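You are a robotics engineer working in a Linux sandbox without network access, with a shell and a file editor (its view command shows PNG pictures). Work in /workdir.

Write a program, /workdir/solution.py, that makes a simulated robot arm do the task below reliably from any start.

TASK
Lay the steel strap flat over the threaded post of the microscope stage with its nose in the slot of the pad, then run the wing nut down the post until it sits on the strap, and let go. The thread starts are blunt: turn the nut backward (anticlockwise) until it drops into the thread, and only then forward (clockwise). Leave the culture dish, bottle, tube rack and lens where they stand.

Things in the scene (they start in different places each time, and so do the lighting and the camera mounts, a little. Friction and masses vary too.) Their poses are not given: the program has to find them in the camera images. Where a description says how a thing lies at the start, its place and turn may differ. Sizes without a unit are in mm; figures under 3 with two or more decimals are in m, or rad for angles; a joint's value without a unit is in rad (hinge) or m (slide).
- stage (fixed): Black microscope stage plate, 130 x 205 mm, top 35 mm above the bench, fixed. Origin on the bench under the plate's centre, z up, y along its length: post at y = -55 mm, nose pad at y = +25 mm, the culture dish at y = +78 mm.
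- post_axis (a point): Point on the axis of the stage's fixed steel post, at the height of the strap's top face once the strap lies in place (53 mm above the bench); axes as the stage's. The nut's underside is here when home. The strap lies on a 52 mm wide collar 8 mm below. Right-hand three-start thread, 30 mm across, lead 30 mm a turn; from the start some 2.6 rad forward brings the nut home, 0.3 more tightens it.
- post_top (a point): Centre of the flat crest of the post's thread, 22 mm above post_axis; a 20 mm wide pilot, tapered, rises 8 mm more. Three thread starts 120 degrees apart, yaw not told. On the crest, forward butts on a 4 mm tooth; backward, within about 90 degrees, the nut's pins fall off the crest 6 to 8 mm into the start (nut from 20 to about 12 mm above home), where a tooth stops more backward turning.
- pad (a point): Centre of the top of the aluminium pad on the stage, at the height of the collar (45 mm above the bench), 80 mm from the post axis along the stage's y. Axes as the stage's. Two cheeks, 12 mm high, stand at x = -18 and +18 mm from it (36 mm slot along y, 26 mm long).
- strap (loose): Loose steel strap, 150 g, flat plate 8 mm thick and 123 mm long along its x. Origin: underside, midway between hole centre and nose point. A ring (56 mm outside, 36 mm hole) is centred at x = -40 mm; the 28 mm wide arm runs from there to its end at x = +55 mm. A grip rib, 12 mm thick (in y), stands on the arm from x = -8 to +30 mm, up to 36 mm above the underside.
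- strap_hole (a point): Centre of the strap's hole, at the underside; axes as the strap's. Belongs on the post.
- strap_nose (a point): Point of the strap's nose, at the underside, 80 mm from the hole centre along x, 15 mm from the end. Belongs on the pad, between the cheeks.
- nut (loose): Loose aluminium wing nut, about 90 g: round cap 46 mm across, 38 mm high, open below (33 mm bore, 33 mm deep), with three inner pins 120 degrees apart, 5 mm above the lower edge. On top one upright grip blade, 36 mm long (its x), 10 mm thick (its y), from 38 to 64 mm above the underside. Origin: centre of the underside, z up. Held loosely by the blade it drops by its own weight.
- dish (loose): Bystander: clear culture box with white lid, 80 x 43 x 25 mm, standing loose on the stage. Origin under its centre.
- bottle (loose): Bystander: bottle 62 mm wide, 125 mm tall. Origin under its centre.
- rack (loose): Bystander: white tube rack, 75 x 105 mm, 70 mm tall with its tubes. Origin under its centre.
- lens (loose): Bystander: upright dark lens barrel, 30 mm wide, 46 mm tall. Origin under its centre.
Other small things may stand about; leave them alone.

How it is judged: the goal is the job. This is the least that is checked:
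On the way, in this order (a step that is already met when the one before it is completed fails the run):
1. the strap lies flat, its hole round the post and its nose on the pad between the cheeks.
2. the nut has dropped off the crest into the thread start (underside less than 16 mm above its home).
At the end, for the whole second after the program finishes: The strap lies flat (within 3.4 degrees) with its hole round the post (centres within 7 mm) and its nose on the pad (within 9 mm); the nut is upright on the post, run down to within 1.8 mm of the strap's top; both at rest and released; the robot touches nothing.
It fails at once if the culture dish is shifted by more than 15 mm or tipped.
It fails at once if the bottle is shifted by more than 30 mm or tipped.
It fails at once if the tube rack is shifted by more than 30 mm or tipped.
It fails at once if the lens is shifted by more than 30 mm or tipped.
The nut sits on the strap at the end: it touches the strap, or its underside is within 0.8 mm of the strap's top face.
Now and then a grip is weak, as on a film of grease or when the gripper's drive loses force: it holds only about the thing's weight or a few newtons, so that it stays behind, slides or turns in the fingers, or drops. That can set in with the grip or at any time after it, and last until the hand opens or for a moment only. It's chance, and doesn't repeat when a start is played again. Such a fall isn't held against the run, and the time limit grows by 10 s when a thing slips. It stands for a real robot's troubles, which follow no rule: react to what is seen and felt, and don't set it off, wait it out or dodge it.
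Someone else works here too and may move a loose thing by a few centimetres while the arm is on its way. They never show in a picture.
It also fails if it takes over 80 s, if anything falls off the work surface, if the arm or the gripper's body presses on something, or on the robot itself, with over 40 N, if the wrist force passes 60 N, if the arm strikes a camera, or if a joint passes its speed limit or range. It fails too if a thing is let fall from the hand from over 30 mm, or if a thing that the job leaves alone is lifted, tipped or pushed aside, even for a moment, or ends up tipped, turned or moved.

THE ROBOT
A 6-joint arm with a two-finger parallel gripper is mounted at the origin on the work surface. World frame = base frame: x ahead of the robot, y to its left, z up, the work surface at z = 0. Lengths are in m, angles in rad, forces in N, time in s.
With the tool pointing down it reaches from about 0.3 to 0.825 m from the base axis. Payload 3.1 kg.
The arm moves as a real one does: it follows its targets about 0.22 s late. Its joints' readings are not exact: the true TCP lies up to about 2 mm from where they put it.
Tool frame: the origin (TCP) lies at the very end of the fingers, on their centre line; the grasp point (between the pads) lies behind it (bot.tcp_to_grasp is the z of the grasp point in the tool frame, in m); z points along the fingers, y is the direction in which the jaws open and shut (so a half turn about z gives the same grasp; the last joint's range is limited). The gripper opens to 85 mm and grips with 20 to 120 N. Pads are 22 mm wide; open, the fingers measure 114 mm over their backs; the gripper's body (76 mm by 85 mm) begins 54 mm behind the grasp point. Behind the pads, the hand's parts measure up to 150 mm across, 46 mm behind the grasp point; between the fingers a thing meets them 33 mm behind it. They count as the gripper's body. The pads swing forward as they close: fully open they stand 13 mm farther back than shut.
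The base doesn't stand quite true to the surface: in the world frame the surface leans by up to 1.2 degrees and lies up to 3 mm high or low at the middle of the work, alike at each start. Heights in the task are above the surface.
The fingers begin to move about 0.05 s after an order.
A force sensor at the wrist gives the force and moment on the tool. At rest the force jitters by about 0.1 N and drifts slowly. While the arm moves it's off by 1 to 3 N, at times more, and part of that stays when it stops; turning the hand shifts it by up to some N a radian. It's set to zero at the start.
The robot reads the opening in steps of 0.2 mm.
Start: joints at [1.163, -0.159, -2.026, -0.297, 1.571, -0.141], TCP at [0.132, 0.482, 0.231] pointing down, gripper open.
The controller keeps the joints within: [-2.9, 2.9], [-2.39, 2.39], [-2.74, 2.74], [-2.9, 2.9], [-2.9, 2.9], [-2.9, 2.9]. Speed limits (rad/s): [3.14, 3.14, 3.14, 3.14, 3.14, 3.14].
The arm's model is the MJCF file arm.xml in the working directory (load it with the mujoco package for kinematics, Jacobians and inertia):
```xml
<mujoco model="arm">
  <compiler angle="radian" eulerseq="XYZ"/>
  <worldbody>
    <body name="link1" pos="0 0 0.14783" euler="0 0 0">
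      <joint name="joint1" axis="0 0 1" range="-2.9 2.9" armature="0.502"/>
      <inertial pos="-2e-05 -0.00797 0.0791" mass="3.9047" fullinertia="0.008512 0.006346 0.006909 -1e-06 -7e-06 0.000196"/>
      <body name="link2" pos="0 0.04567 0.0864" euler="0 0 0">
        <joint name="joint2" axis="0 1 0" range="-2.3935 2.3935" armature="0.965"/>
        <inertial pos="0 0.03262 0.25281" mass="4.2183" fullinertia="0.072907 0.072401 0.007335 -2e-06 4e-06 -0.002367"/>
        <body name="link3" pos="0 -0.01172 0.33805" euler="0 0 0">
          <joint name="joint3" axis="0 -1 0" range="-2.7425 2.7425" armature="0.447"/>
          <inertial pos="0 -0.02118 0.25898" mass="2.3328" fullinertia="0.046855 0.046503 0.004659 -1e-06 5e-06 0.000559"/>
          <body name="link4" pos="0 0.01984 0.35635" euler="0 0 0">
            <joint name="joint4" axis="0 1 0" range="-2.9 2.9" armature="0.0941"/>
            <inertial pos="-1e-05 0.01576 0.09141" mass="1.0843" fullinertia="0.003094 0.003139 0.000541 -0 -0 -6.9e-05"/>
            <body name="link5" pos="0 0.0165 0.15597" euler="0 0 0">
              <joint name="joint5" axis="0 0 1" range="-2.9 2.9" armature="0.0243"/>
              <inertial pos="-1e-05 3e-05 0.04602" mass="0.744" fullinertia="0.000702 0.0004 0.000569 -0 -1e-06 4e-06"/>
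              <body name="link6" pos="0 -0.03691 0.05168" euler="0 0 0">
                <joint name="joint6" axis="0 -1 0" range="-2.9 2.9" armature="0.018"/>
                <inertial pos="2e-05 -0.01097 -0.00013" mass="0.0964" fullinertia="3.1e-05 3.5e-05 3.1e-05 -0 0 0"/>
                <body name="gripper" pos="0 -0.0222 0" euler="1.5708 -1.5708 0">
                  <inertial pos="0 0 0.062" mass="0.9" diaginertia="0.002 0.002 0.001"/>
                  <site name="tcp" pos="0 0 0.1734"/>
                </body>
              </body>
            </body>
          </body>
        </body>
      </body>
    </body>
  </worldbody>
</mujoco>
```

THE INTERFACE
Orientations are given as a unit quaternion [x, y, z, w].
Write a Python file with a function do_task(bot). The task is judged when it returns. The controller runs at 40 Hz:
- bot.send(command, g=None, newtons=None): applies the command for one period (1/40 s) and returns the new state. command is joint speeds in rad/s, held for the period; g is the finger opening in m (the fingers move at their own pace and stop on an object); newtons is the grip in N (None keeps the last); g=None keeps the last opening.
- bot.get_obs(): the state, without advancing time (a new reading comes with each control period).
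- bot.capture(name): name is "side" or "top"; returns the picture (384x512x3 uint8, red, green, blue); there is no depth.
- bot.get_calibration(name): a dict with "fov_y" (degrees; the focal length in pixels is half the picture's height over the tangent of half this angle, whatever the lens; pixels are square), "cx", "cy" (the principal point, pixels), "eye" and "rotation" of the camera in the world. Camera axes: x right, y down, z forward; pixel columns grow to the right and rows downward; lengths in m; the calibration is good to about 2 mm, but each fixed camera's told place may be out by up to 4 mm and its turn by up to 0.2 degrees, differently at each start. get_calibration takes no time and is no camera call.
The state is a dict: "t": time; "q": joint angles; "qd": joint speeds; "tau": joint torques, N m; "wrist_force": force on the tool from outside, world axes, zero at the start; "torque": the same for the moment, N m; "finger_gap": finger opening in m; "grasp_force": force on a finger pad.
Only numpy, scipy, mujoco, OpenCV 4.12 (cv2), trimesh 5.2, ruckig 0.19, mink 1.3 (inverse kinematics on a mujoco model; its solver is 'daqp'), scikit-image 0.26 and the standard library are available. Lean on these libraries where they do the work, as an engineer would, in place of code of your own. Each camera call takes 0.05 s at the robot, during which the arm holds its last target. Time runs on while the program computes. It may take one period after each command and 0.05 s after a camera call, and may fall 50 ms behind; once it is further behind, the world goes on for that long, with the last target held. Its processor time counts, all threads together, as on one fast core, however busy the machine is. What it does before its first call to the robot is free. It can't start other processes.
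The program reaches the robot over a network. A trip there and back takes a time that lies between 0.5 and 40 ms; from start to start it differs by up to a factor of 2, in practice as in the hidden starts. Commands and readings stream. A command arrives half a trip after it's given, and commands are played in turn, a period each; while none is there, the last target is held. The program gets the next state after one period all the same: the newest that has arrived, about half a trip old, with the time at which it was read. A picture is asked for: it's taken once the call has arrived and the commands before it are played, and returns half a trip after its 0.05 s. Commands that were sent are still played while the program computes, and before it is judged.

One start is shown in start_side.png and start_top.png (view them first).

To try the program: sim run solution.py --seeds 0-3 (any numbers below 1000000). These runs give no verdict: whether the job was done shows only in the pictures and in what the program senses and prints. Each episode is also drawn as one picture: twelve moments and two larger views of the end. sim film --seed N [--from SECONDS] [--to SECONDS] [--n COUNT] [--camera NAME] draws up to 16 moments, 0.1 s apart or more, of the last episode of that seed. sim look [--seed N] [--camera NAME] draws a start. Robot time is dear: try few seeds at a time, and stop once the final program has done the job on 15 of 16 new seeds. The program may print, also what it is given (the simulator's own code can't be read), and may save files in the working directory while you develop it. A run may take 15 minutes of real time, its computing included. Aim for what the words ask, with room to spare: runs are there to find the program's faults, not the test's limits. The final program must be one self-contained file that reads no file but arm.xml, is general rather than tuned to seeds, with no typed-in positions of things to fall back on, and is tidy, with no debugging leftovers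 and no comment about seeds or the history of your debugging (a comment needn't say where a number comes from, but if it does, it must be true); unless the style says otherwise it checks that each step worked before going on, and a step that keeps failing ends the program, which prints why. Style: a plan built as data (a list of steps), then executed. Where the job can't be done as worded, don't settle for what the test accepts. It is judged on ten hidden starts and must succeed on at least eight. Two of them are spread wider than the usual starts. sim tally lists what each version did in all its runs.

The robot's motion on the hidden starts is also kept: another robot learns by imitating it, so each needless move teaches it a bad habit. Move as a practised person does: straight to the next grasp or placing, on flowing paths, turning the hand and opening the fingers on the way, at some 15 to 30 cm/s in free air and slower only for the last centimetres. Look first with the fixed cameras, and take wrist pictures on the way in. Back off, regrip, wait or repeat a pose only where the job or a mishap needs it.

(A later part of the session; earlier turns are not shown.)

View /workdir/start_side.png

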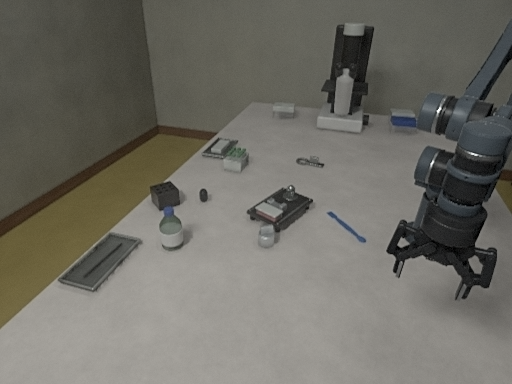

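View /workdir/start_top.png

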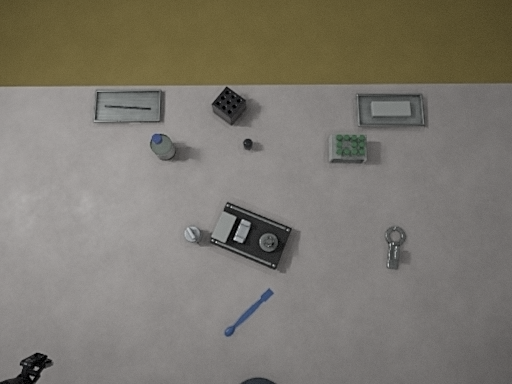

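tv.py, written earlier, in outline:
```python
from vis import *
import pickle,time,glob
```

```bash
cd /workdir; cat > solution.py <<'E'
"""Lay the strap over the stage's post, then run the wing nut down on it.

Things are found by matching their edges in the two fixed cameras, and the top camera is trued up
on the robot's own wrist. The last millimetres, and the thread, are found by feel.
The job is the list PLAN at the end of the file.
"""
from collections import Counter, deque, namedtuple
from copy import copy

import cv2
import mink
import mujoco
import numpy as np
from ruckig import InputParameter, Ruckig, Trajectory
from scipy.optimize import least_squares
from scipy.spatial.transform import Rotation

cv2.setNumThreads(1)

MM = 1e-3
PERIOD = 1 / 40
START_JOINTS = np.array([1.163, -0.159, -2.026, -0.297, 1.571, -0.141])
WRIST_RANGE = 2.85
SENSOR_BEHIND_TCP = 0.1956
CAP_BEHIND_TCP = 0.290

COLLAR_Z, HOME_Z, CREST_Z, PILOT_Z = 45 * MM, 53 * MM, 75 * MM, 83 * MM
CLEAR_Z = PILOT_Z + 20 * MM
BOTTLE_Z = 125 * MM
LEAD = 30 * MM / (2 * np.pi)


class StepFailed(Exception):
    """A step's check did not pass; resume names the step of the plan to go on from, if not the usual one."""

    def __init__(self, why, resume=None):
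        super().__init__(why)
        self.resume = resume


def heading(angle):
    return np.array([np.cos(angle), np.sin(angle)])


def wrap(angle, period=2 * np.pi):
    return (angle + period / 2) % period - period / 2


def nearest_on_segment(point, a, b):
    share = (point - a) @ (b - a) / max((b - a) @ (b - a), 1e-9)
    return a + np.clip(share, 0, 1) * (b - a)


# ---------------------------------------------------------------- shapes (sizes in mm)

def line(a, b, weight=1.0, sign=0.0, wall=0):
    """Edge samples, as rows of point, tangent, weight, sign and wall.

    Sign +1 is always brighter on the left, -1 on the right; between them it is only a leaning.
    An outline with a wall below it, on its right, is seen at the wall's foot if that faces the camera.
    """
    a, b = np.array(a) * MM, np.array(b) * MM
    length = np.linalg.norm(b - a)
    n = max(2, round(length / (4 * MM)))
    points = a + (b - a) * (np.arange(n)[:, None] + 0.5) / n
    return np.c_[points, np.tile([*(b - a) / length, weight * length / n, sign, wall * MM], (n, 1))]


def arc(radius, z, start=0, stop=360, weight=1.0, sign=0.0, wall=0):
    length = radius * MM * np.radians(abs(stop - start))
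    n = round(length / (4 * MM))
    a = np.radians(start + (stop - start) * (np.arange(n) + 0.5) / n)
    points = np.c_[radius * np.cos(a), radius * np.sin(a), np.full(n, z)] * MM
    tangents = np.sign(stop - start) * np.c_[-np.sin(a), np.cos(a), np.zeros(n)]
    return np.c_[points, tangents, np.tile([weight * length / n, sign, wall * MM], (n, 1))]


def outline(corners, z, **style):
    return [line((*a, z), (*b, z), **style) for a, b in zip(corners, corners[1:])]


def fin(x0, x1, half, z0, z1, weight):
    """Edges of an upright block that stands on a part."""
    corners = [(x0, -half), (x1, -half), (x1, half), (x0, half), (x0, -half)]
    return [*outline(corners, z1, weight=weight, sign=0.3), *outline(corners, z0, weight=weight / 3),
            *(line((*c, z0), (*c, z1), weight / 2) for c in corners[:4])]


def in_fin(p, x0, x1, half, top):
    return (p[..., 0] > x0) & (p[..., 0] < x1) & (abs(p[..., 1]) < half) & (p[..., 2] < top)


class Shape:
    """A thing's edges in its own frame, whose origin lies under the centre of its round rim."""

    def __init__(self, edges, rims, rim_z, period=2 * np.pi, solid=None, barrel=None):
        self.edges = np.vstack(edges)
        self.rims, self.rim_z, self.period = np.array(rims) * MM, rim_z * MM, period
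        self.solid, self.barrel = solid, barrel
        self.yaws = np.linspace(0, period, 18 if barrel else 72, endpoint=False)

    def placed(self, origin, yaws, eye):
        """World points, tangents and weights (zero where self-hidden), one row per yaw, and the signs."""
        turn = Rotation.from_euler("z", np.reshape(yaws, (-1, 1))).as_matrix()
        ray = (eye - origin) / np.linalg.norm(eye - origin)
        own_ray = (ray @ turn)[:, None]
        edges = np.tile(self.edges, (len(turn), 1, 1))
        facing = edges[..., 4] * own_ray[..., 0] > edges[..., 3] * own_ray[..., 1]
        edges[..., 2] -= facing * edges[..., 8]
        if self.solid:
            probes = edges[..., None, :3] / MM + own_ray[:, None] * np.array([1.5, 6, 14, 24])[:, None]
            edges[self.solid(probes).any(-1), 6] = 0
        edges[..., :3], edges[..., 3:6] = (edges[..., k:k + 3] @ turn.transpose(0, 2, 1) for k in (0, 3))
        if self.barrel:
            radius, height = self.barrel
            side = radius * np.array([-ray[1], ray[0]]) / np.hypot(*ray[:2])
            flanks = np.vstack([line((*s, 0), (*s, height)) for s in (side, -side)])
            edges = np.concatenate([edges, np.tile(flanks, (len(turn), 1, 1))], 1)
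        return edges[..., :3] + origin, edges[..., 3:6], edges[..., 6], edges[0, :, 7]


# The stage's origin is on the post's axis here, and its x runs towards the pad, as the laid strap's does.
STAGE = Shape([arc(26, 45, weight=3, sign=1),
               *outline([(157.5, 65), (-47.5, 65), (-47.5, -65), (157.5, -65)], 35, sign=-1, wall=8),
               line((67, 18, 45), (67, -18, 45), sign=1), line((93, -18, 45), (93, 18, 45), sign=1)],
              rims=[26], rim_z=45)
STRAP = Shape([arc(28, 8, 30, 330, sign=-0.15, wall=8), arc(18, 8, 360, 0, sign=-0.15, wall=8),
               *outline([(25, -14), (95, -14), (95, 14), (25, 14)], 8, sign=-0.15, wall=8),
               *fin(32, 70, 6, 8, 36, weight=0.7)],
              rims=[18, 28], rim_z=4, solid=lambda p: in_fin(p, 32.1, 69.9, 5.9, 35.9))
NUT = Shape([arc(23, 38), arc(23, 38, weight=0.5, sign=-0.1, wall=38), *fin(-18, 18, 5, 38, 64, weight=1.5)],
            rims=[23], rim_z=38, period=np.pi, barrel=(23, 38),
            solid=lambda p: in_fin(p, -17.9, 17.9, 4.9, 63.9)
            | ((np.hypot(p[..., 0], p[..., 1]) < 22.9) & (p[..., 2] < 37.9)))
WRIST_CAP = Shape([arc(26, 0)], rims=[26], rim_z=0)


# ---------------------------------------------------------------- seeing

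class Camera:
    def __init__(self, calibration):
        self.eye = np.array(calibration["eye"], float)
        self.axes = Rotation.from_quat(calibration["rotation"]).as_matrix()
        self.focal = 192 / np.tan(np.radians(calibration["fov_y"]) / 2)
        self.centre = np.array([calibration["cx"], calibration["cy"]])

    def project(self, points):
        p = (points - self.eye) @ self.axes
        return self.centre + self.focal * p[..., :2] / p[..., 2:]

    def lift(self, pixel, z):
        ray = self.axes @ np.r_[(pixel - self.centre) / self.focal, 1]
        return (self.eye + ray * (z - self.eye[2]) / ray[2])[:2]

    def moved(self, change):
        other = copy(self)
        other.eye = self.eye + change[:3]
        other.axes = Rotation.from_rotvec(change[3:]).as_matrix() @ self.axes
        return other


def gradient(level):
    return cv2.Scharr(level, -1, 1, 0, scale=1 / 32), cv2.Scharr(level, -1, 0, 1, scale=1 / 32)


def square(reach, step):
    k = np.arange(-round(reach / step), round(reach / step) + 1) * step
    return np.dstack(np.meshgrid(k, k)).reshape(-1, 2)


class View:
    """One picture, prepared for matching edges. Capsules (end, end, radius) are blanked out."""
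    FAINT = 0.06

    def __init__(self, camera, picture, capsules=()):
        self.camera, self.picture = camera, picture
        self.offset = np.zeros(2)
        self.level = np.log(cv2.cvtColor(picture, cv2.COLOR_RGB2GRAY).astype(np.float32) + 20)
        self.open = np.ones(self.level.shape, np.float32)
        for a, b, radius in capsules:
            ends = np.array([a, b])
            depth = max(((ends - camera.eye) @ camera.axes)[:, 2].min(), 0.1)
            cv2.line(self.open, *camera.project(ends).round().astype(int).tolist(), 0,
                     round(2 * radius * camera.focal / depth))
        bends = [cv2.Sobel(self.level, -1, 2 - k, k, scale=0.15) for k in range(3)]
        self.layers = [layer * self.open for layer in (*gradient(self.level), *bends)]

    def shifted(self, offset):
        """The same picture, in which things are expected to appear displaced by offset."""
        other = copy(self)
        other.offset = offset
        return other

    def match(self, shape, origin, yaws, shifts):
        """Edge agreement for each yaw and each xy shift; steps and thin dark lines both count."""
        camera = self.camera
        origin = origin + np.r_[self.offset, 0]
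        points, tangents, weights, sign = shape.placed(origin, yaws, camera.eye)
        pixels = camera.project(points)
        along = camera.project(points + tangents * MM) - pixels
        scale = np.linalg.norm(along, axis=-1)
        tx, ty = np.moveaxis(along / scale[..., None], -1, 0).astype(np.float32)[:, :, None]
        weights = (weights * scale / (weights * scale).sum(1, keepdims=True)).astype(np.float32)
        rim = origin + [0, 0, shape.rim_z]
        moves = camera.project(rim + np.c_[shifts, np.zeros(len(shifts))]) - camera.project(rim)
        at = pixels.astype(np.float32)[:, None] + moves.astype(np.float32)[None, :, None]
        maps = cv2.convertMaps(at.reshape(len(yaws) * len(shifts), -1, 2), None, cv2.CV_16SC2)
        gx, gy, xx, xy, yy = (cv2.remap(layer, *maps, cv2.INTER_LINEAR).reshape(at.shape[:-1]) for layer in self.layers)
        sign = sign.astype(np.float32)
        across, lengthwise = gx * ty - gy * tx, abs(gx * tx + gy * ty)
        across = abs(across) * (1 - abs(sign)) + across * sign
        valley = np.maximum(xx * (ty * ty) - xy * (2 * tx * ty) + yy * (tx * tx), 0)
        across = np.where(abs(sign) < 1, np.sqrt(across * across + valley * valley), across)
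        return np.einsum("ysn,yn->ys", (across - lengthwise) / (abs(across) + lengthwise + self.FAINT), weights)

    def visible(self, shape, pose, z=0.0):
        points, _, weights, _ = shape.placed(np.r_[pose[:2] + self.offset, z], [pose[2]], self.camera.eye)
        seen = cv2.remap(self.open, self.camera.project(points).astype(np.float32), None, cv2.INTER_NEAREST)
        return np.average(seen, weights=weights)

    def rims(self, shape):
        """The places within reach where the shape's round rim shows, best first."""
        cell = 2.5 * MM
        x, y = np.meshgrid(np.arange(0.15, 0.85, cell), np.arange(-0.6, 0.6, cell), indexing="ij")
        grid = np.dstack([x, y, np.full_like(x, shape.rim_z)])
        at = self.camera.project(grid).astype(np.float32)
        gx, gy = gradient(cv2.remap(self.level, at, None, cv2.INTER_LINEAR, borderMode=cv2.BORDER_REPLICATE))
        size = np.sqrt(gx * gx + gy * gy)
        gain = cv2.remap(self.open, at, None, cv2.INTER_NEAREST) / ((size + 1e-6) * (size + self.FAINT / 2))
        k = np.arange(-14, 15) * cell
        k = k[None] + 1j * k[:, None]
        kernel = sum(np.exp(-0.5 * ((abs(k) - r) / (0.7 * cell)) ** 2) for r in shape.rims) * np.exp(2j * np.angle(k))
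        score = (cv2.filter2D((gx * gx - gy * gy) * gain, -1, kernel.real)
                 + cv2.filter2D(2 * gx * gy * gain, -1, kernel.imag))
        peaks = np.argwhere((score == cv2.dilate(score, np.ones((7, 7)))) & (abs(np.hypot(x, y) - 0.55) < 0.28))
        best = peaks[np.argsort(-score[tuple(peaks.T)])[:80]]
        return grid[tuple(best.T)][:, :2]

    def blue_caps(self):
        """Where compact blue patches lie, taken as the top of the bottle."""
        red, green, blue = cv2.split(self.picture.astype(np.float32))
        _, _, boxes, centres = cv2.connectedComponentsWithStats((blue > 1.5 * np.maximum(red, green) + 5).astype(np.uint8))
        return [self.camera.lift(centre, BOTTLE_Z) for (_, _, w, h, area), centre in zip(boxes, centres)
                if 25 < area < 250 and area > 0.5 * max(w, h) ** 2]


def best_pose(views, shape, pose, yaws, shifts, z=0.0):
    """The best of a grid of poses round (x, y, yaw), and its score summed over the views."""
    scores = sum(view.match(shape, np.r_[pose[:2], z], pose[2] + yaws, shifts) for view in views)
    i, j = np.unravel_index(scores.argmax(), scores.shape)
    return pose + np.r_[shifts[j], yaws[i]], scores[i, j]


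def refine(views, shape, pose, z=0.0):
    for k in (1, 0.35):
        pose, score = best_pose(views, shape, pose, np.arange(-2, 3) * shape.yaws[1] * 0.35 * k,
                                square(3 * MM * k, 1.5 * MM * k), z)
    return pose, score


def covers(pose, point, x0, x1, half):
    d = point - pose[:2]
    return x0 * MM < d @ heading(pose[2]) < x1 * MM and abs(d @ heading(pose[2] + np.pi / 2)) < half * MM


def suspects(top, shape, free, count):
    """Rough poses for the shape from the top view, best first."""
    spots = [xy for xy in top.rims(shape) if free(xy)][:count]
    fits = [best_pose([top], shape, np.r_[xy, 0], shape.yaws, np.zeros((1, 2))) for xy in spots]
    return [pose for pose, _ in sorted(fits, key=lambda fit: -fit[1])]


# A pose is (x, y, yaw) as the top camera's told calibration has it; the side camera shows it off by side_offset.
Sighting = namedtuple("Sighting", "pose side_offset top_score side_score")


def sight(top, side, shape, pose, side_offset, z=0.0):
    """Fit both views at once. They share the yaw, but may disagree a little on the place."""
    yaws = pose[2] + np.arange(-3, 4) * shape.yaws[1] * (1 if shape is NUT else 0.5)
    near, wide = square(6 * MM, 2 * MM), square(10 * MM, 2 * MM) * [1, 1.5]
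    origin = np.r_[pose[:2], z]
    above = top.match(shape, origin, yaws, near)
    aside = side.shifted(side_offset).match(shape, origin, yaws, wide)
    doubt = 0.01 * (((wide[None] - near[:, None]) / [3.5 * MM, 6 * MM]) ** 2).sum(-1)
    total = above[:, :, None] + aside[:, None] - doubt
    i, j, k = np.unravel_index(total.argmax(), total.shape)
    found, top_score = refine([top], shape, np.r_[pose[:2] + near[j], yaws[i]], z)
    beside, side_score = refine([side], shape, np.r_[pose[:2] + side_offset + wide[k], yaws[i]], z)
    found[2] = (2 * found[2] + beside[2]) / 3
    return Sighting(found, beside[:2] - found[:2], top_score, side_score)


class Eyes:
    """The two cameras, and the correction of the top one from sightings of the wrist."""

    def __init__(self, bot, arm):
        self.bot, self.arm = bot, arm
        self.cameras = {name: Camera(bot.get_calibration(name)) for name in ("top", "side")}
        self.true_top = self.cameras["top"]
        self.marks = []

    def view(self, name, blank_arm=True):
        picture = self.bot.capture(name)
        self.arm.read(self.bot.get_obs())
        return View(self.cameras[name], picture, self.arm.capsules() if blank_arm else ())

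    def true_up(self):
        """Find the wrist's round cap from above, and move the camera model to where the joints put it."""
        view, told = self.view("top", blank_arm=False), self.cameras["top"]
        cap = self.arm.tcp - self.arm.axes[:, 2] * CAP_BEHIND_TCP
        pose = np.r_[told.lift(self.true_top.project(cap), cap[2]), 0]
        for reach, step in ((4 * MM if self.marks else 10 * MM, MM), (MM, 0.25 * MM)):
            pose, score = best_pose([view], WRIST_CAP, pose, np.zeros(1), square(reach, step), cap[2])
        if score < 0.35:
            return
        self.marks.append(np.r_[cap, told.project(np.r_[pose[:2], cap[2]])])
        marks, spread = np.array(self.marks), 2e-3

        def misfit(change):
            return np.r_[(told.moved(change * spread).project(marks[:, :3]) - marks[:, 3:]).ravel() / 0.3, change]

        self.true_top = told.moved(least_squares(misfit, np.zeros(6), method="lm").x * spread)

    def place(self, shape, pose, z=0.0):
        """A sighted pose in the robot's frame."""
        z += shape.rim_z
        return np.r_[self.true_top.lift(self.cameras["top"].project(np.r_[pose[:2], z]), z), pose[2]]


# ---------------------------------------------------------------- moving

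class Stroke:
    """One smooth displacement of (x, y, z, yaw). Strokes add up, so overlapping ones round the corners."""

    def __init__(self, change, speed, turn_speed, delay, bow):
        lengths = np.array([np.linalg.norm(change[:3]), abs(change[3])]) + 1e-6
        limits = InputParameter(1)
        limits.target_position = [1.0]
        limits.max_velocity = [min([speed, turn_speed] / lengths)]
        limits.max_acceleration = [min([0.8, 5.0] / lengths)]
        limits.max_jerk = [min([5.0, 30.0] / lengths)]
        self.progress = Trajectory(1)
        Ruckig(1).calculate(limits, self.progress)
        self.change, self.bow, self.time = change, np.r_[bow, 0, 0], -delay

    def left(self):
        return self.progress.duration - self.time

    def offset(self):
        s = self.progress.at_time(np.clip(self.time, 0, self.progress.duration))[0][0]
        return self.change * s + self.bow * 4 * s * (1 - s)


class Arm:
    """Drives the tool, pointing down, in (x, y, z, yaw). The last joint's angle is the first's less the yaw."""

    def __init__(self, bot):
        self.bot = bot
        self.model = mujoco.MjModel.from_xml_path("arm.xml")
        self.data = mujoco.MjData(self.model)
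        self.target = mink.Configuration(self.model, START_JOINTS.copy())
        self.task = mink.FrameTask("tcp", "site", position_cost=1.0, orientation_cost=1.0)
        start = self.target.get_transform_frame_to_world("tcp", "site").translation()
        self.base = np.r_[start, START_JOINTS[0] - START_JOINTS[5]]
        self.strokes = []
        self.opening, self.grip = None, None
        self.wrenches = deque(maxlen=12)
        self.watch = None
        self.read(bot.get_obs())

    def read(self, state):
        self.state = state
        self.data.qpos[:] = state["q"]
        mujoco.mj_kinematics(self.model, self.data)
        self.tcp, self.axes = self.data.site_xpos[0].copy(), self.data.site_xmat[0].reshape(3, 3).copy()
        rough = state["q"][0] - state["q"][5]
        self.yaw = rough + wrap(np.arctan2(self.axes[1, 0], self.axes[0, 0]) - rough)
        self.gap = state["finger_gap"]
        self.wrench = np.r_[state["wrist_force"], state["torque"]]

    def capsules(self):
        """A rough hull of the arm and hand."""
        shoulder, elbow, wrist = self.data.xpos[2:5]
        up, across = -self.axes[:, 2], self.axes[:, 1]
        hull = [(shoulder, elbow, 0.08), (elbow, wrist, 0.05), (wrist, self.tcp + 0.2325 * up, 0.04),
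                (wrist, wrist - 0.08 * self.data.xmat[4].reshape(3, 3)[:, 1], 0.05),
                (self.tcp + 0.11 * up, self.tcp + 0.26 * up, 0.042)]
        for side in (across, -across):
            tip = self.tcp + side * (self.gap / 2 + 0.007) + 0.012 * up
            knuckle = self.tcp + side * 0.058 + 0.085 * up
            hull += [(tip, tip + 0.035 * up, 0.014), (tip + 0.04 * up, knuckle, 0.018),
                     (knuckle, self.tcp + 0.09 * up, 0.02)]
        return hull

    def wrist_angle(self, xy, yaw):
        """About where the last joint stands with the tool at this place and yaw."""
        return np.arctan2(xy[1], xy[0]) - np.arcsin(0.0703 / np.hypot(*xy)) - yaw

    @property
    def goal(self):
        return self.base + sum(stroke.change for stroke in self.strokes)

    @property
    def aim(self):
        return self.base + sum(stroke.offset() for stroke in self.strokes)

    def go(self, xy=None, z=None, yaw=None, speed=0.28, turn_speed=1.6, delay=0.0, bow=(0, 0)):
        """Add a stroke that takes the goal to the given values."""
        goal = self.goal
        for part, value in ((slice(2), xy), (2, z), (3, yaw)):
            if value is not None:
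                goal[part] = value
        self.strokes.append(Stroke(goal - self.goal, speed, turn_speed, delay, bow))
        return self.strokes[-1]

    def halt(self):
        self.base, self.strokes = self.aim, []

    def tick(self):
        for stroke in self.strokes:
            stroke.time += PERIOD
        self.base = self.base + sum(stroke.change for stroke in self.strokes if stroke.left() <= 0)
        self.strokes = [stroke for stroke in self.strokes if stroke.left() > 0]
        aim, before = self.aim, self.target.q
        down = mink.SO3.from_rpy_radians(np.pi, 0, aim[3])
        self.task.set_target(mink.SE3.from_rotation_and_translation(down, aim[:3]))
        speeds = mink.solve_ik(self.target, [self.task], PERIOD, "daqp", damping=1e-8, limits=[])
        speeds /= max(1, abs(speeds).max() / 2.5)
        self.target.update(np.clip(before + speeds * PERIOD, *(self.model.jnt_range.T * 0.99)))
        self.read(self.bot.send((self.target.q - before) / PERIOD, self.opening, self.grip))
        self.wrenches.append(self.wrench)
        if self.watch:
            self.watch()

    def run(self, until=None, seconds=None):
        """Play on until the condition holds (True), or else for the seconds given or to the end of the strokes."""
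        if seconds is None:
            seconds = max((stroke.left() for stroke in self.strokes), default=0)
        for _ in range(int(np.ceil(seconds / PERIOD))):
            if until and until():
                return True
            self.tick()
        return bool(until and until())

    def tare(self):
        return np.median(self.wrenches, 0)


# ---------------------------------------------------------------- the job

# along: from the rim's centre to the grasp; tips: height of the fingertips above the underside.
Part = namedtuple("Part", "name shape along tips thickness newtons")
STRAP_PART = Part("strap", STRAP, 42 * MM, 13 * MM, 12 * MM, 50)
NUT_PART = Part("nut", NUT, 0.0, 43 * MM, 10 * MM, 40)


class Job:
    def __init__(self, bot):
        self.arm = Arm(bot)
        self.eyes = Eyes(bot, self.arm)
        self.stage, self.bottles, self.seen = None, [], {}
        self.hold = None
        self.start_yaw = None

    def post(self):
        return self.eyes.place(STAGE, self.stage)

    def survey(self):
        top, side = self.eyes.view("top"), self.eyes.view("side")
        self.stage, score = refine([top], STAGE, suspects(top, STAGE, lambda xy: True, 4)[0])
        if score < 0.4:
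            raise StepFailed("the stage is not to be seen")
        self.bottles = top.blue_caps()
        for part in (STRAP_PART, NUT_PART):
            self.find(part, top, side)

    def find(self, part, top, side):
        strap = self.seen.get("strap") if part is NUT_PART else None

        def free(xy):
            return not (covers(self.stage, xy, -55, 165, 75) or (strap and covers(strap.pose, xy, -35, 100, 30))
                        or any(np.linalg.norm(xy - bottle) < 45 * MM for bottle in self.bottles))

        offset = strap.side_offset / 2 if strap else np.array([0, 5 * MM])
        poses = suspects(top, part.shape, free, 30 if part is NUT_PART else 6)[:5 if part is NUT_PART else 2]
        best = max((sight(top, side, part.shape, pose, offset) for pose in poses),
                   key=lambda s: s.top_score + s.side_score)
        print(part.name, best)
        if best.top_score + best.side_score < 0.45:
            raise StepFailed(f"the {part.name} is not to be seen")
        self.seen[part.name] = best

    def has_moved(self, part):
        """Look again from the side; if the part is not where it was, find it nearby."""
        known, shape = self.seen[part.name], part.shape
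        side = self.eyes.view("side").shifted(known.side_offset)
        _, score = best_pose([side], shape, known.pose, np.zeros(1), square(2 * MM, 2 * MM))
        print("  relook", round(self.arm.state["t"], 2), score, known.side_score, side.visible(shape, known.pose))
        if score > 0.72 * known.side_score * side.visible(shape, known.pose):
            return False
        views = [side, self.eyes.view("top")]
        yaws = np.arange(-3, 4) * shape.yaws[1] * 1.5
        pose, _ = best_pose(views, shape, known.pose, yaws, square(60 * MM, 4 * MM))
        pose, _ = refine(views, shape, pose)
        print("  moved", pose - known.pose, _, [v.visible(shape, pose) for v in views])
        if np.linalg.norm(pose[:2] - known.pose[:2]) < 7 * MM:
            return False
        self.seen[part.name] = known._replace(pose=pose, side_score=refine([side], shape, pose)[1])
        return True

    def grasp_pose(self, part):
        """Where to grip, with the half turn that makes for the least turning now and on the way to the post."""
        arm, post = self.arm, self.post()
        pose = self.eyes.place(part.shape, self.seen[part.name].pose)
        xy = pose[:2] + part.along * heading(pose[2])
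        now = arm.wrist_angle(arm.goal[:2], arm.goal[3])

        def turning(yaw):
            wrist = arm.wrist_angle(xy, yaw)
            later = arm.wrist_angle(post[:2], self.post_yaw(part, yaw, yaw - pose[2]))
            return abs(wrist - now) + abs(later - wrist) + 100 * (abs(wrist) > WRIST_RANGE - 0.1)

        return xy, min(wrap(pose[2]) + np.pi * np.arange(-3, 4), key=turning)

    def post_yaw(self, part, yaw, twist):
        """The hand's yaw at the post, for a part held with its x at twist from the hand's."""
        post = self.post()
        straight = self.arm.wrist_angle(post[:2], 0)
        if part is NUT_PART:
            return straight - np.clip(straight - yaw, -0.7, -0.4)
        return straight - wrap(straight - post[2] - twist)

    def travel(self, xy, yaw, below, end_z):
        """Rise, cross over and sink to end_z in one sweep; below is how far the load hangs under the fingertips."""
        arm = self.arm
        start = arm.goal
        by_bottle = any(np.linalg.norm(nearest_on_segment(b, start[:2], xy) - b) < 0.115 for b in self.bottles)
        height = below + (BOTTLE_Z + 15 * MM if by_bottle else CLEAR_Z)
        if start[2] < height:
            arm.go(z=height)
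            arm.run(lambda: arm.aim[2] > height - 45 * MM)
        inmost = nearest_on_segment(np.zeros(2), start[:2], xy)
        lack = min(0.38, np.hypot(*xy), np.hypot(*start[:2])) - np.hypot(*inmost)
        cross = arm.go(xy, min(height, arm.goal[2]), yaw, bow=max(lack, 0) * inmost / np.hypot(*inmost))
        arm.run(lambda: cross.left() < 0.4)
        arm.go(z=end_z)

    def pick(self, part):
        arm = self.arm
        arm.opening = part.thickness + 28 * MM
        self.travel(*self.grasp_pose(part), 0, part.tips + 55 * MM)
        arm.run(seconds=0.3)
        for _ in range(3):
            if not self.has_moved(part):
                break
            xy, yaw = self.grasp_pose(part)
            arm.go(xy, yaw=arm.goal[3] + wrap(yaw - arm.goal[3], np.pi))
            arm.run()
        zero = arm.tare()
        arm.go(z=part.tips + 25 * MM, speed=0.15)
        arm.go(z=part.tips, speed=0.06, delay=0.15)
        if arm.run(lambda: arm.wrench[2] - zero[2] > 6) or arm.run(lambda: arm.wrench[2] - zero[2] > 6, 0.15):
            arm.halt()
            arm.base[2] = arm.tcp[2] + 5 * MM
            raise StepFailed(f"the fingers landed on something by the {part.name}")
        arm.opening, arm.grip = 0.0, part.newtons
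        arm.run(seconds=0.25)
        self.eyes.true_up()
        arm.run(lambda: arm.state["grasp_force"] > 0.5 * part.newtons or arm.gap < 5 * MM, 0.6)
        print("  grip", arm.gap, arm.state["grasp_force"], arm.tcp)
        if abs(arm.gap - part.thickness) > 2.5 * MM:
            raise StepFailed(f"the fingers closed to {arm.gap / MM:.1f} mm, not on the {part.name}'s grip")
        self.hold = np.r_[arm.tcp, arm.yaw]

    def rim_in_hand(self, part):
        """How far the held part's rim centre lies along the hand's x."""
        pose = self.eyes.place(part.shape, self.seen[part.name].pose)
        twist = np.pi * round((self.hold[3] - pose[2]) / np.pi)
        return (pose[:2] - self.hold[:2]) @ heading(pose[2] + twist), twist

    def carry(self, part):
        arm = self.arm

        def still_held():
            if arm.gap < part.thickness - 4 * MM:
                arm.watch = None
                arm.halt()
                raise StepFailed(f"the {part.name} slipped out of the fingers", f"find the {part.name} again")

        arm.watch = still_held
        ahead, twist = self.rim_in_hand(part)
        yaw = self.post_yaw(part, arm.goal[3], twist)
        self.travel(self.post()[:2] - ahead * heading(yaw), yaw, self.hold[2], self.hold[2] + PILOT_Z + 8 * MM)
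        arm.run(seconds=0.4)

    def feel_down(self, part, legs, seated):
        """Lower the held part over the post through legs of (underside height, speed), stepping off what it meets."""
        arm, below = self.arm, self.hold[2]
        ahead, _ = self.rim_in_hand(part)
        for _ in range(8):
            zero, delay = arm.tare(), 0.0
            for z, speed in legs:
                if z + below < arm.goal[2]:
                    delay = max(0.0, arm.go(z=z + below, speed=speed, delay=delay).left() - 0.12)

            def touching():
                load = arm.wrench - zero
                if np.linalg.norm(load[:3]) < 1.5:
                    zero[:] += 0.15 * load
                return load[2] > 2.5 or np.hypot(*load[:2]) > 5

            if not (arm.run(touching) or arm.run(touching, 0.25)):
                return None
            arm.halt()
            arm.base[2] = arm.tcp[2]
            height, loads = arm.tcp[2] - below, [arm.wrench]
            for _ in range(3):
                arm.tick()
                loads.append(arm.wrench)
            load = np.mean(loads, 0) - zero
            force = load[:3]
            moment = load[3:] + np.cross(np.r_[-ahead * heading(arm.yaw), SENSOR_BEHIND_TCP + below], force)
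            point = np.array([-moment[1], moment[0]]) / max(force[2], 1.0)
            print("  touch", round(arm.state["t"], 2), height, force, point, "err", (arm.tcp - arm.aim[:3])[:2])
            if force[2] > 1.5 and seated(height):
                return height
            way = force[:2] if np.hypot(*force[:2]) > 1.5 * force[2] else point
            arm.go(z=arm.goal[2] + 1.5 * MM)
            arm.go(arm.goal[:2] + 2.5 * MM * way / np.linalg.norm(way), delay=0.1)
            arm.run()
            arm.run(seconds=0.25)
        raise StepFailed(f"the {part.name} does not go over the post")

    def lay_strap(self):
        arm = self.arm
        legs = [(CREST_Z - 4 * MM, 0.025), (COLLAR_Z + 4 * MM, 0.04), (COLLAR_Z - 5 * MM, 0.01)]
        if self.feel_down(STRAP_PART, legs, lambda height: height < COLLAR_Z + 4 * MM) is None:
            raise StepFailed("the strap met no collar")
        arm.watch, arm.opening = None, 35 * MM
        self.eyes.true_up()
        arm.run(lambda: arm.gap > 20 * MM, 1.0)

    def set_nut(self):
        arm = self.arm
        self.feel_down(NUT_PART, [(CREST_Z + 4 * MM, 0.02), (CREST_Z - 3 * MM, 0.012)], lambda height: height < PILOT_Z - 3 * MM)
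        arm.watch, arm.opening, arm.grip = None, NUT_PART.thickness + 3.5 * MM, 20
        arm.run(seconds=0.2)

    def turn(self, legs, limit):
        """Turn the loosely held nut through legs of (yaw, z, speed); the yaw at which it stops, if it does."""
        arm = self.arm
        zero, delay, way = arm.tare(), 0.0, np.sign(legs[0][0] - arm.goal[3])
        for yaw, z, speed in legs:
            delay = arm.go(z=z, yaw=yaw, turn_speed=speed, delay=delay).left() - 0.25

        def stopped():
            return way * (zero[5] - arm.wrench[5]) > limit

        if not (arm.run(stopped) or arm.run(stopped, 0.3)):
            return None
        arm.halt()
        arm.base[3] = arm.yaw
        return arm.yaw

    def turn_back(self):
        arm = self.arm
        room = arm.state["q"][5] + WRIST_RANGE
        y0 = arm.yaw
        self.start_yaw = self.turn([(arm.goal[3] + room, None, 0.8)], 0.2)
        if self.start_yaw is None:
            raise StepFailed("the nut did not drop into a thread start")
        print("  back", self.start_yaw - y0)

    def run_down(self):
        z = HOME_Z + self.hold[2]
        end = self.turn([(self.start_yaw - 2.5, z + 2 * MM, 1.4), (self.start_yaw - 3.6, z, 0.6)], 0.4)
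        print("  fwd", end and self.start_yaw - end)
        if end is None or self.start_yaw - end < 2.3:
            raise StepFailed("the nut did not come home")

    def let_go(self):
        arm = self.arm
        arm.opening = 35 * MM
        arm.run(lambda: arm.gap > 20 * MM, 1.0)
        arm.go(z=arm.goal[2] + 60 * MM, speed=0.2)
        arm.run()
        arm.run(seconds=0.25)


Step = namedtuple("Step", "name action arguments fallback", defaults=((), None))
PLAN = [
    Step("survey the bench", Job.survey, fallback="survey the bench"),
    Step("grip the strap", Job.pick, (STRAP_PART,)),
    Step("carry the strap", Job.carry, (STRAP_PART,)),
    Step("lay the strap", Job.lay_strap),
    Step("grip the nut", Job.pick, (NUT_PART,)),
    Step("carry the nut", Job.carry, (NUT_PART,)),
    Step("set the nut on the post", Job.set_nut),
    Step("turn the nut back", Job.turn_back),
    Step("run the nut down", Job.run_down),
    Step("let go", Job.let_go),
]


def do_task(bot):
    job = Job(bot)
    for step in PLAN:
        print(round(job.arm.state["t"], 2), step.name)
        try:
            step.action(job, *step.arguments)
        except StepFailed as failure:
            print("failed", failure)
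            job.arm.watch = None
            job.arm.run(seconds=0.5)
            return
E
cat > wrap.txt <<'E'

_do=do_task
def do_task(bot):
    import pickle,time,traceback
    np.set_printoptions(precision=4,suppress=True,linewidth=200)
    class B:
        log=[];pics=[]
        def send(s,c,g=None,n=None):
            o=bot.send(c,g,n);s.log.append(dict(o,cmd=np.array(c),g=g,aim=J[0].aim));return o
        def get_obs(s):return bot.get_obs()
        def get_calibration(s,n):return bot.get_calibration(n)
        def capture(s,n):
            p=bot.capture(n);s.pics.append((n,p,bot.get_obs()));return p
    J=[];init=Arm.__init__
    def ini(s,*a):J.append(s);init(s,*a)
    Arm.__init__=ini
    b=B()
    try:_do(b)
    except Exception:print(traceback.format_exc())
    cal={n:bot.get_calibration(n) for n in('top','side')}
    for n in('top','side'):b.capture(n)
    name='logs/%d.pkl'%int(abs(cal['top']['eye'][0])*1e7%1e5)
    pickle.dump(dict(log=b.log,pics=b.pics,cal=cal),open(name,'wb'));print('LOG',name)
E
cat > run.sh <<'E'
mkdir -p logs out; cat solution.py wrap.txt > dev.py
for s in "$@"; do ( sim run dev.py --seeds $s > out/$s.txt 2>&1; f=$(grep -o 'logs/[0-9]*.pkl' out/$s.txt); [ -n "$f" ] && mv $f logs/s$s.pkl ); cat out/$s.txt | grep -v LOG; done
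E
cat > tv2.py <<'E'
from solution import *
from tv import draw
import pickle,time,sys,glob
np.set_printoptions(precision=3,suppress=True,linewidth=200)
class Bot:
    def __init__(s,d):s.d=d
    def get_obs(s):return dict(t=0,q=START_JOINTS,finger_gap=.085,wrist_force=np.zeros(3),torque=np.zeros(3))
    def get_calibration(s,n):return s.d[n+'_cal']
    def capture(s,n):return s.d[n][0]
ims={'strap':[],'nut':[]}
for i in range(int(sys.argv[1]),int(sys.argv[2])):
    d=pickle.load(open('data/p%d.pkl'%i,'rb'));j=Job(Bot(d));t=time.time();print(i);j.survey();print('   ',time.time()-t,j.stage,j.bottles)
    top,side=j.eyes.view('top'),j.eyes.view('side')
    for nm,sh,r,z in(('strap',STRAP,30,3),('nut',NUT,15,6)):
        s=j.seen[nm];ims[nm]+=[draw(top,sh,s.pose,r,z),draw(side,sh,s.pose+np.r_[s.side_offset,0],r,z)]
for k in ims:cv2.imwrite('c%s.png'%k,np.vstack([np.hstack(ims[k][i*8:i*8+8]) for i in range(len(ims[k])//8)]))
E
OMP_NUM_THREADS=1 python tv2.py 0 16
python -c "
from solution import *
class B:
    def get_obs(s):return dict(t=0,q=START_JOINTS,finger_gap=.085,wrist_force=np.zeros(3),torque=np.zeros(3))
a=Arm(B());print(a.base,a.yaw,a.wrist_angle(a.tcp[:2],a.yaw),a.data.xpos)"
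```

View /workdir/cnut.png

```text
0
strap Sighting(pose=array([ 0.482, -0.256,  5.418]), side_offset=array([-0.008,  0.009]), top_score=np.float32(0.45755973), side_score=np.float32(0.42564476))
nut Sighting(pose=array([0.563, 0.224, 2.025]), side_offset=array([-0.005,  0.003]), top_score=np.float32(0.3449754), side_score=np.float32(0.37361124))
    0.24540948867797852 [ 0.634 -0.138  0.99 ] [array([0.669, 0.285])]
1
strap Sighting(pose=array([0.549, 0.378, 5.24 ]), side_offset=array([ 0.003, -0.003]), top_score=np.float32(0.47630197), side_score=np.float32(0.53775))
nut Sighting(pose=array([ 0.529, -0.382,  1.228]), side_offset=array([ 0.003, -0.002]), top_score=np.float32(0.41304418), side_score=np.float32(0.3671801))
    0.24801087379455566 [0.667 0.016 2.105] [array([0.725, 0.24 ])]
2
strap Sighting(pose=array([ 0.531, -0.234,  1.52 ]), side_offset=array([0.001, 0.014]), top_score=np.float32(0.5124848), side_score=np.float32(0.41489023))
nut Sighting(pose=array([0.467, 0.321, 0.404]), side_offset=array([ 0.001, -0.001]), top_score=np.float32(0.39872366), side_score=np.float32(0.3607576))
    0.23591303825378418 [ 0.605 -0.072  1.088] [array([ 0.716, -0.291])]
3
strap Sighting(pose=array([0.45 , 0.355, 2.175]), side_offset=array([-0.004, -0.001]), top_score=np.float32(0.38488394), side_score=np.float32(0.47124612))
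nut Sighting(pose=array([ 0.549, -0.198,  0.133]), side_offset=array([0.   , 0.001]), top_score=np.float32(0.40120485), side_score=np.float32(0.34254724))
    0.23827338218688965 [ 0.586 -0.012  1.669] []
4
strap Sighting(pose=array([0.444, 0.335, 2.259]), side_offset=array([0.001, 0.005]), top_score=np.float32(0.4605384), side_score=np.float32(0.44664913))
nut Sighting(pose=array([ 0.469, -0.274,  2.51 ]), side_offset=array([0.004, 0.009]), top_score=np.float32(0.39551604), side_score=np.float32(0.29416466))
    0.24135851860046387 [ 0.478 -0.114  1.067] []
5
strap Sighting(pose=array([ 0.569, -0.328,  2.756]), side_offset=array([0.003, 0.006]), top_score=np.float32(0.4826723), side_score=np.float32(0.48286423))
nut Sighting(pose=array([0.436, 0.296, 0.476]), side_offset=array([-0.001,  0.004]), top_score=np.float32(0.4203683), side_score=np.float32(0.38834578))
    0.22857260704040527 [ 0.565 -0.014  1.309] [array([0.665, 0.324])]
6
strap Sighting(pose=array([ 0.422, -0.203,  4.474]), side_offset=array([0.003, 0.003]), top_score=np.float32(0.3916356), side_score=np.float32(0.445792))
nut Sighting(pose=array([0.352, 0.275, 1.475]), side_offset=array([0.002, 0.002]), top_score=np.float32(0.3066765), side_score=np.float32(0.36863205))
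    0.23782944679260254 [0.64  0.004 1.416] []
7
strap Sighting(pose=array([0.43 , 0.227, 2.987]), side_offset=array([0.002, 0.004]), top_score=np.float32(0.4747482), side_score=np.float32(0.45907116))
nut Sighting(pose=array([ 0.553, -0.193,  2.591]), side_offset=array([ 0.001, -0.003]), top_score=np.float32(0.32127318), side_score=np.float32(0.25501505))
    0.2371840476989746 [ 0.607 -0.103  1.242] []
8
strap Sighting(pose=array([0.382, 0.349, 2.142]), side_offset=array([-0.001, -0.008]), top_score=np.float32(0.4414649), side_score=np.float32(0.3788088))
nut Sighting(pose=array([ 0.598, -0.385,  2.812]), side_offset=array([ 0.001, -0.007]), top_score=np.float32(0.37288806), side_score=np.float32(0.27669683))
    0.24683237075805664 [0.569 0.064 1.909] [array([0.677, 0.256])]
9
strap Sighting(pose=array([ 0.489, -0.275,  2.588]), side_offset=array([-0.003,  0.019]), top_score=np.float32(0.43607357), side_score=np.float32(0.44718277))
nut Sighting(pose=array([0.423, 0.255, 1.277]), side_offset=array([-0.005,  0.007]), top_score=np.float32(0.43870726), side_score=np.float32(0.3168392))
    0.2253408432006836 [0.505 0.028 1.9  ] []
10
strap Sighting(pose=array([0.395, 0.284, 0.621]), side_offset=array([-0.001,  0.006]), top_score=np.float32(0.44168454), side_score=np.float32(0.46052408))
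nut Sighting(pose=array([ 0.38 , -0.343,  2.855]), side_offset=array([0.   , 0.003]), top_score=np.float32(0.51258934), side_score=np.float32(0.24112344))
    0.22486519813537598 [ 0.582 -0.117  1.145] []
11
strap Sighting(pose=array([0.363, 0.211, 6.105]), side_offset=array([0.009, 0.   ]), top_score=np.float32(0.44836164), side_score=np.float32(0.38300547))
nut Sighting(pose=array([ 0.476, -0.415,  1.015]), side_offset=array([0.013, 0.001]), top_score=np.float32(0.38617513), side_score=np.float32(0.262273))
    0.2324368953704834 [0.496 0.05  1.01 ] [array([ 0.683, -0.32 ])]
12
strap Sighting(pose=array([ 0.496, -0.269,  5.673]), side_offset=array([0.003, 0.011]), top_score=np.float32(0.499636), side_score=np.float32(0.3690229))
nut Sighting(pose=array([0.526, 0.306, 0.357]), side_offset=array([0.001, 0.001]), top_score=np.float32(0.48000202), side_score=np.float32(0.4981488))
    0.21888470649719238 [0.447 0.071 1.191] []
13
strap Sighting(pose=array([ 0.554, -0.379,  1.95 ]), side_offset=array([-0.003,  0.007]), top_score=np.float32(0.44796565), side_score=np.float32(0.4274093))
nut Sighting(pose=array([0.466, 0.209, 0.482]), side_offset=array([-0.006,  0.001]), top_score=np.float32(0.47818068), side_score=np.float32(0.31411347))
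    0.23199009895324707 [0.628 0.05  1.278] []
14
strap Sighting(pose=array([0.57 , 0.277, 4.699]), side_offset=array([ 0.004, -0.003]), top_score=np.float32(0.5061073), side_score=np.float32(0.42436415))
nut Sighting(pose=array([ 0.4  , -0.208,  0.4  ]), side_offset=array([ 0.003, -0.002]), top_score=np.float32(0.3761059), side_score=np.float32(0.41986585))
    0.22897076606750488 [ 0.549 -0.026  2.007] []
15
strap Sighting(pose=array([0.531, 0.322, 3.387]), side_offset=array([-0.002, -0.   ]), top_score=np.float32(0.47952953), side_score=np.float32(0.60146284))
nut Sighting(pose=array([ 0.382, -0.255,  0.858]), side_offset=array([-0.003,  0.005]), top_score=np.float32(0.37721452), side_score=np.float32(0.3448463))
    0.2301638126373291 [0.444 0.022 1.027] []
[0.13179727 0.48243469 0.23165584 1.304     ] 1.3039963712273892 -0.14091965301940457 [[ 0.          0.          0.        ]
 [ 0.          0.          0.14783   ]
 [-0.04192492  0.01811214  0.23423   ]
 [-0.05239284 -0.03567051  0.56801587]
 [ 0.06456355  0.28508007  0.4640004 ]
 [ 0.1112723   0.4348037   0.46412461]
 [ 0.13177268  0.48227574  0.42725577]
 [ 0.13177554  0.48229376  0.40505578]]
```

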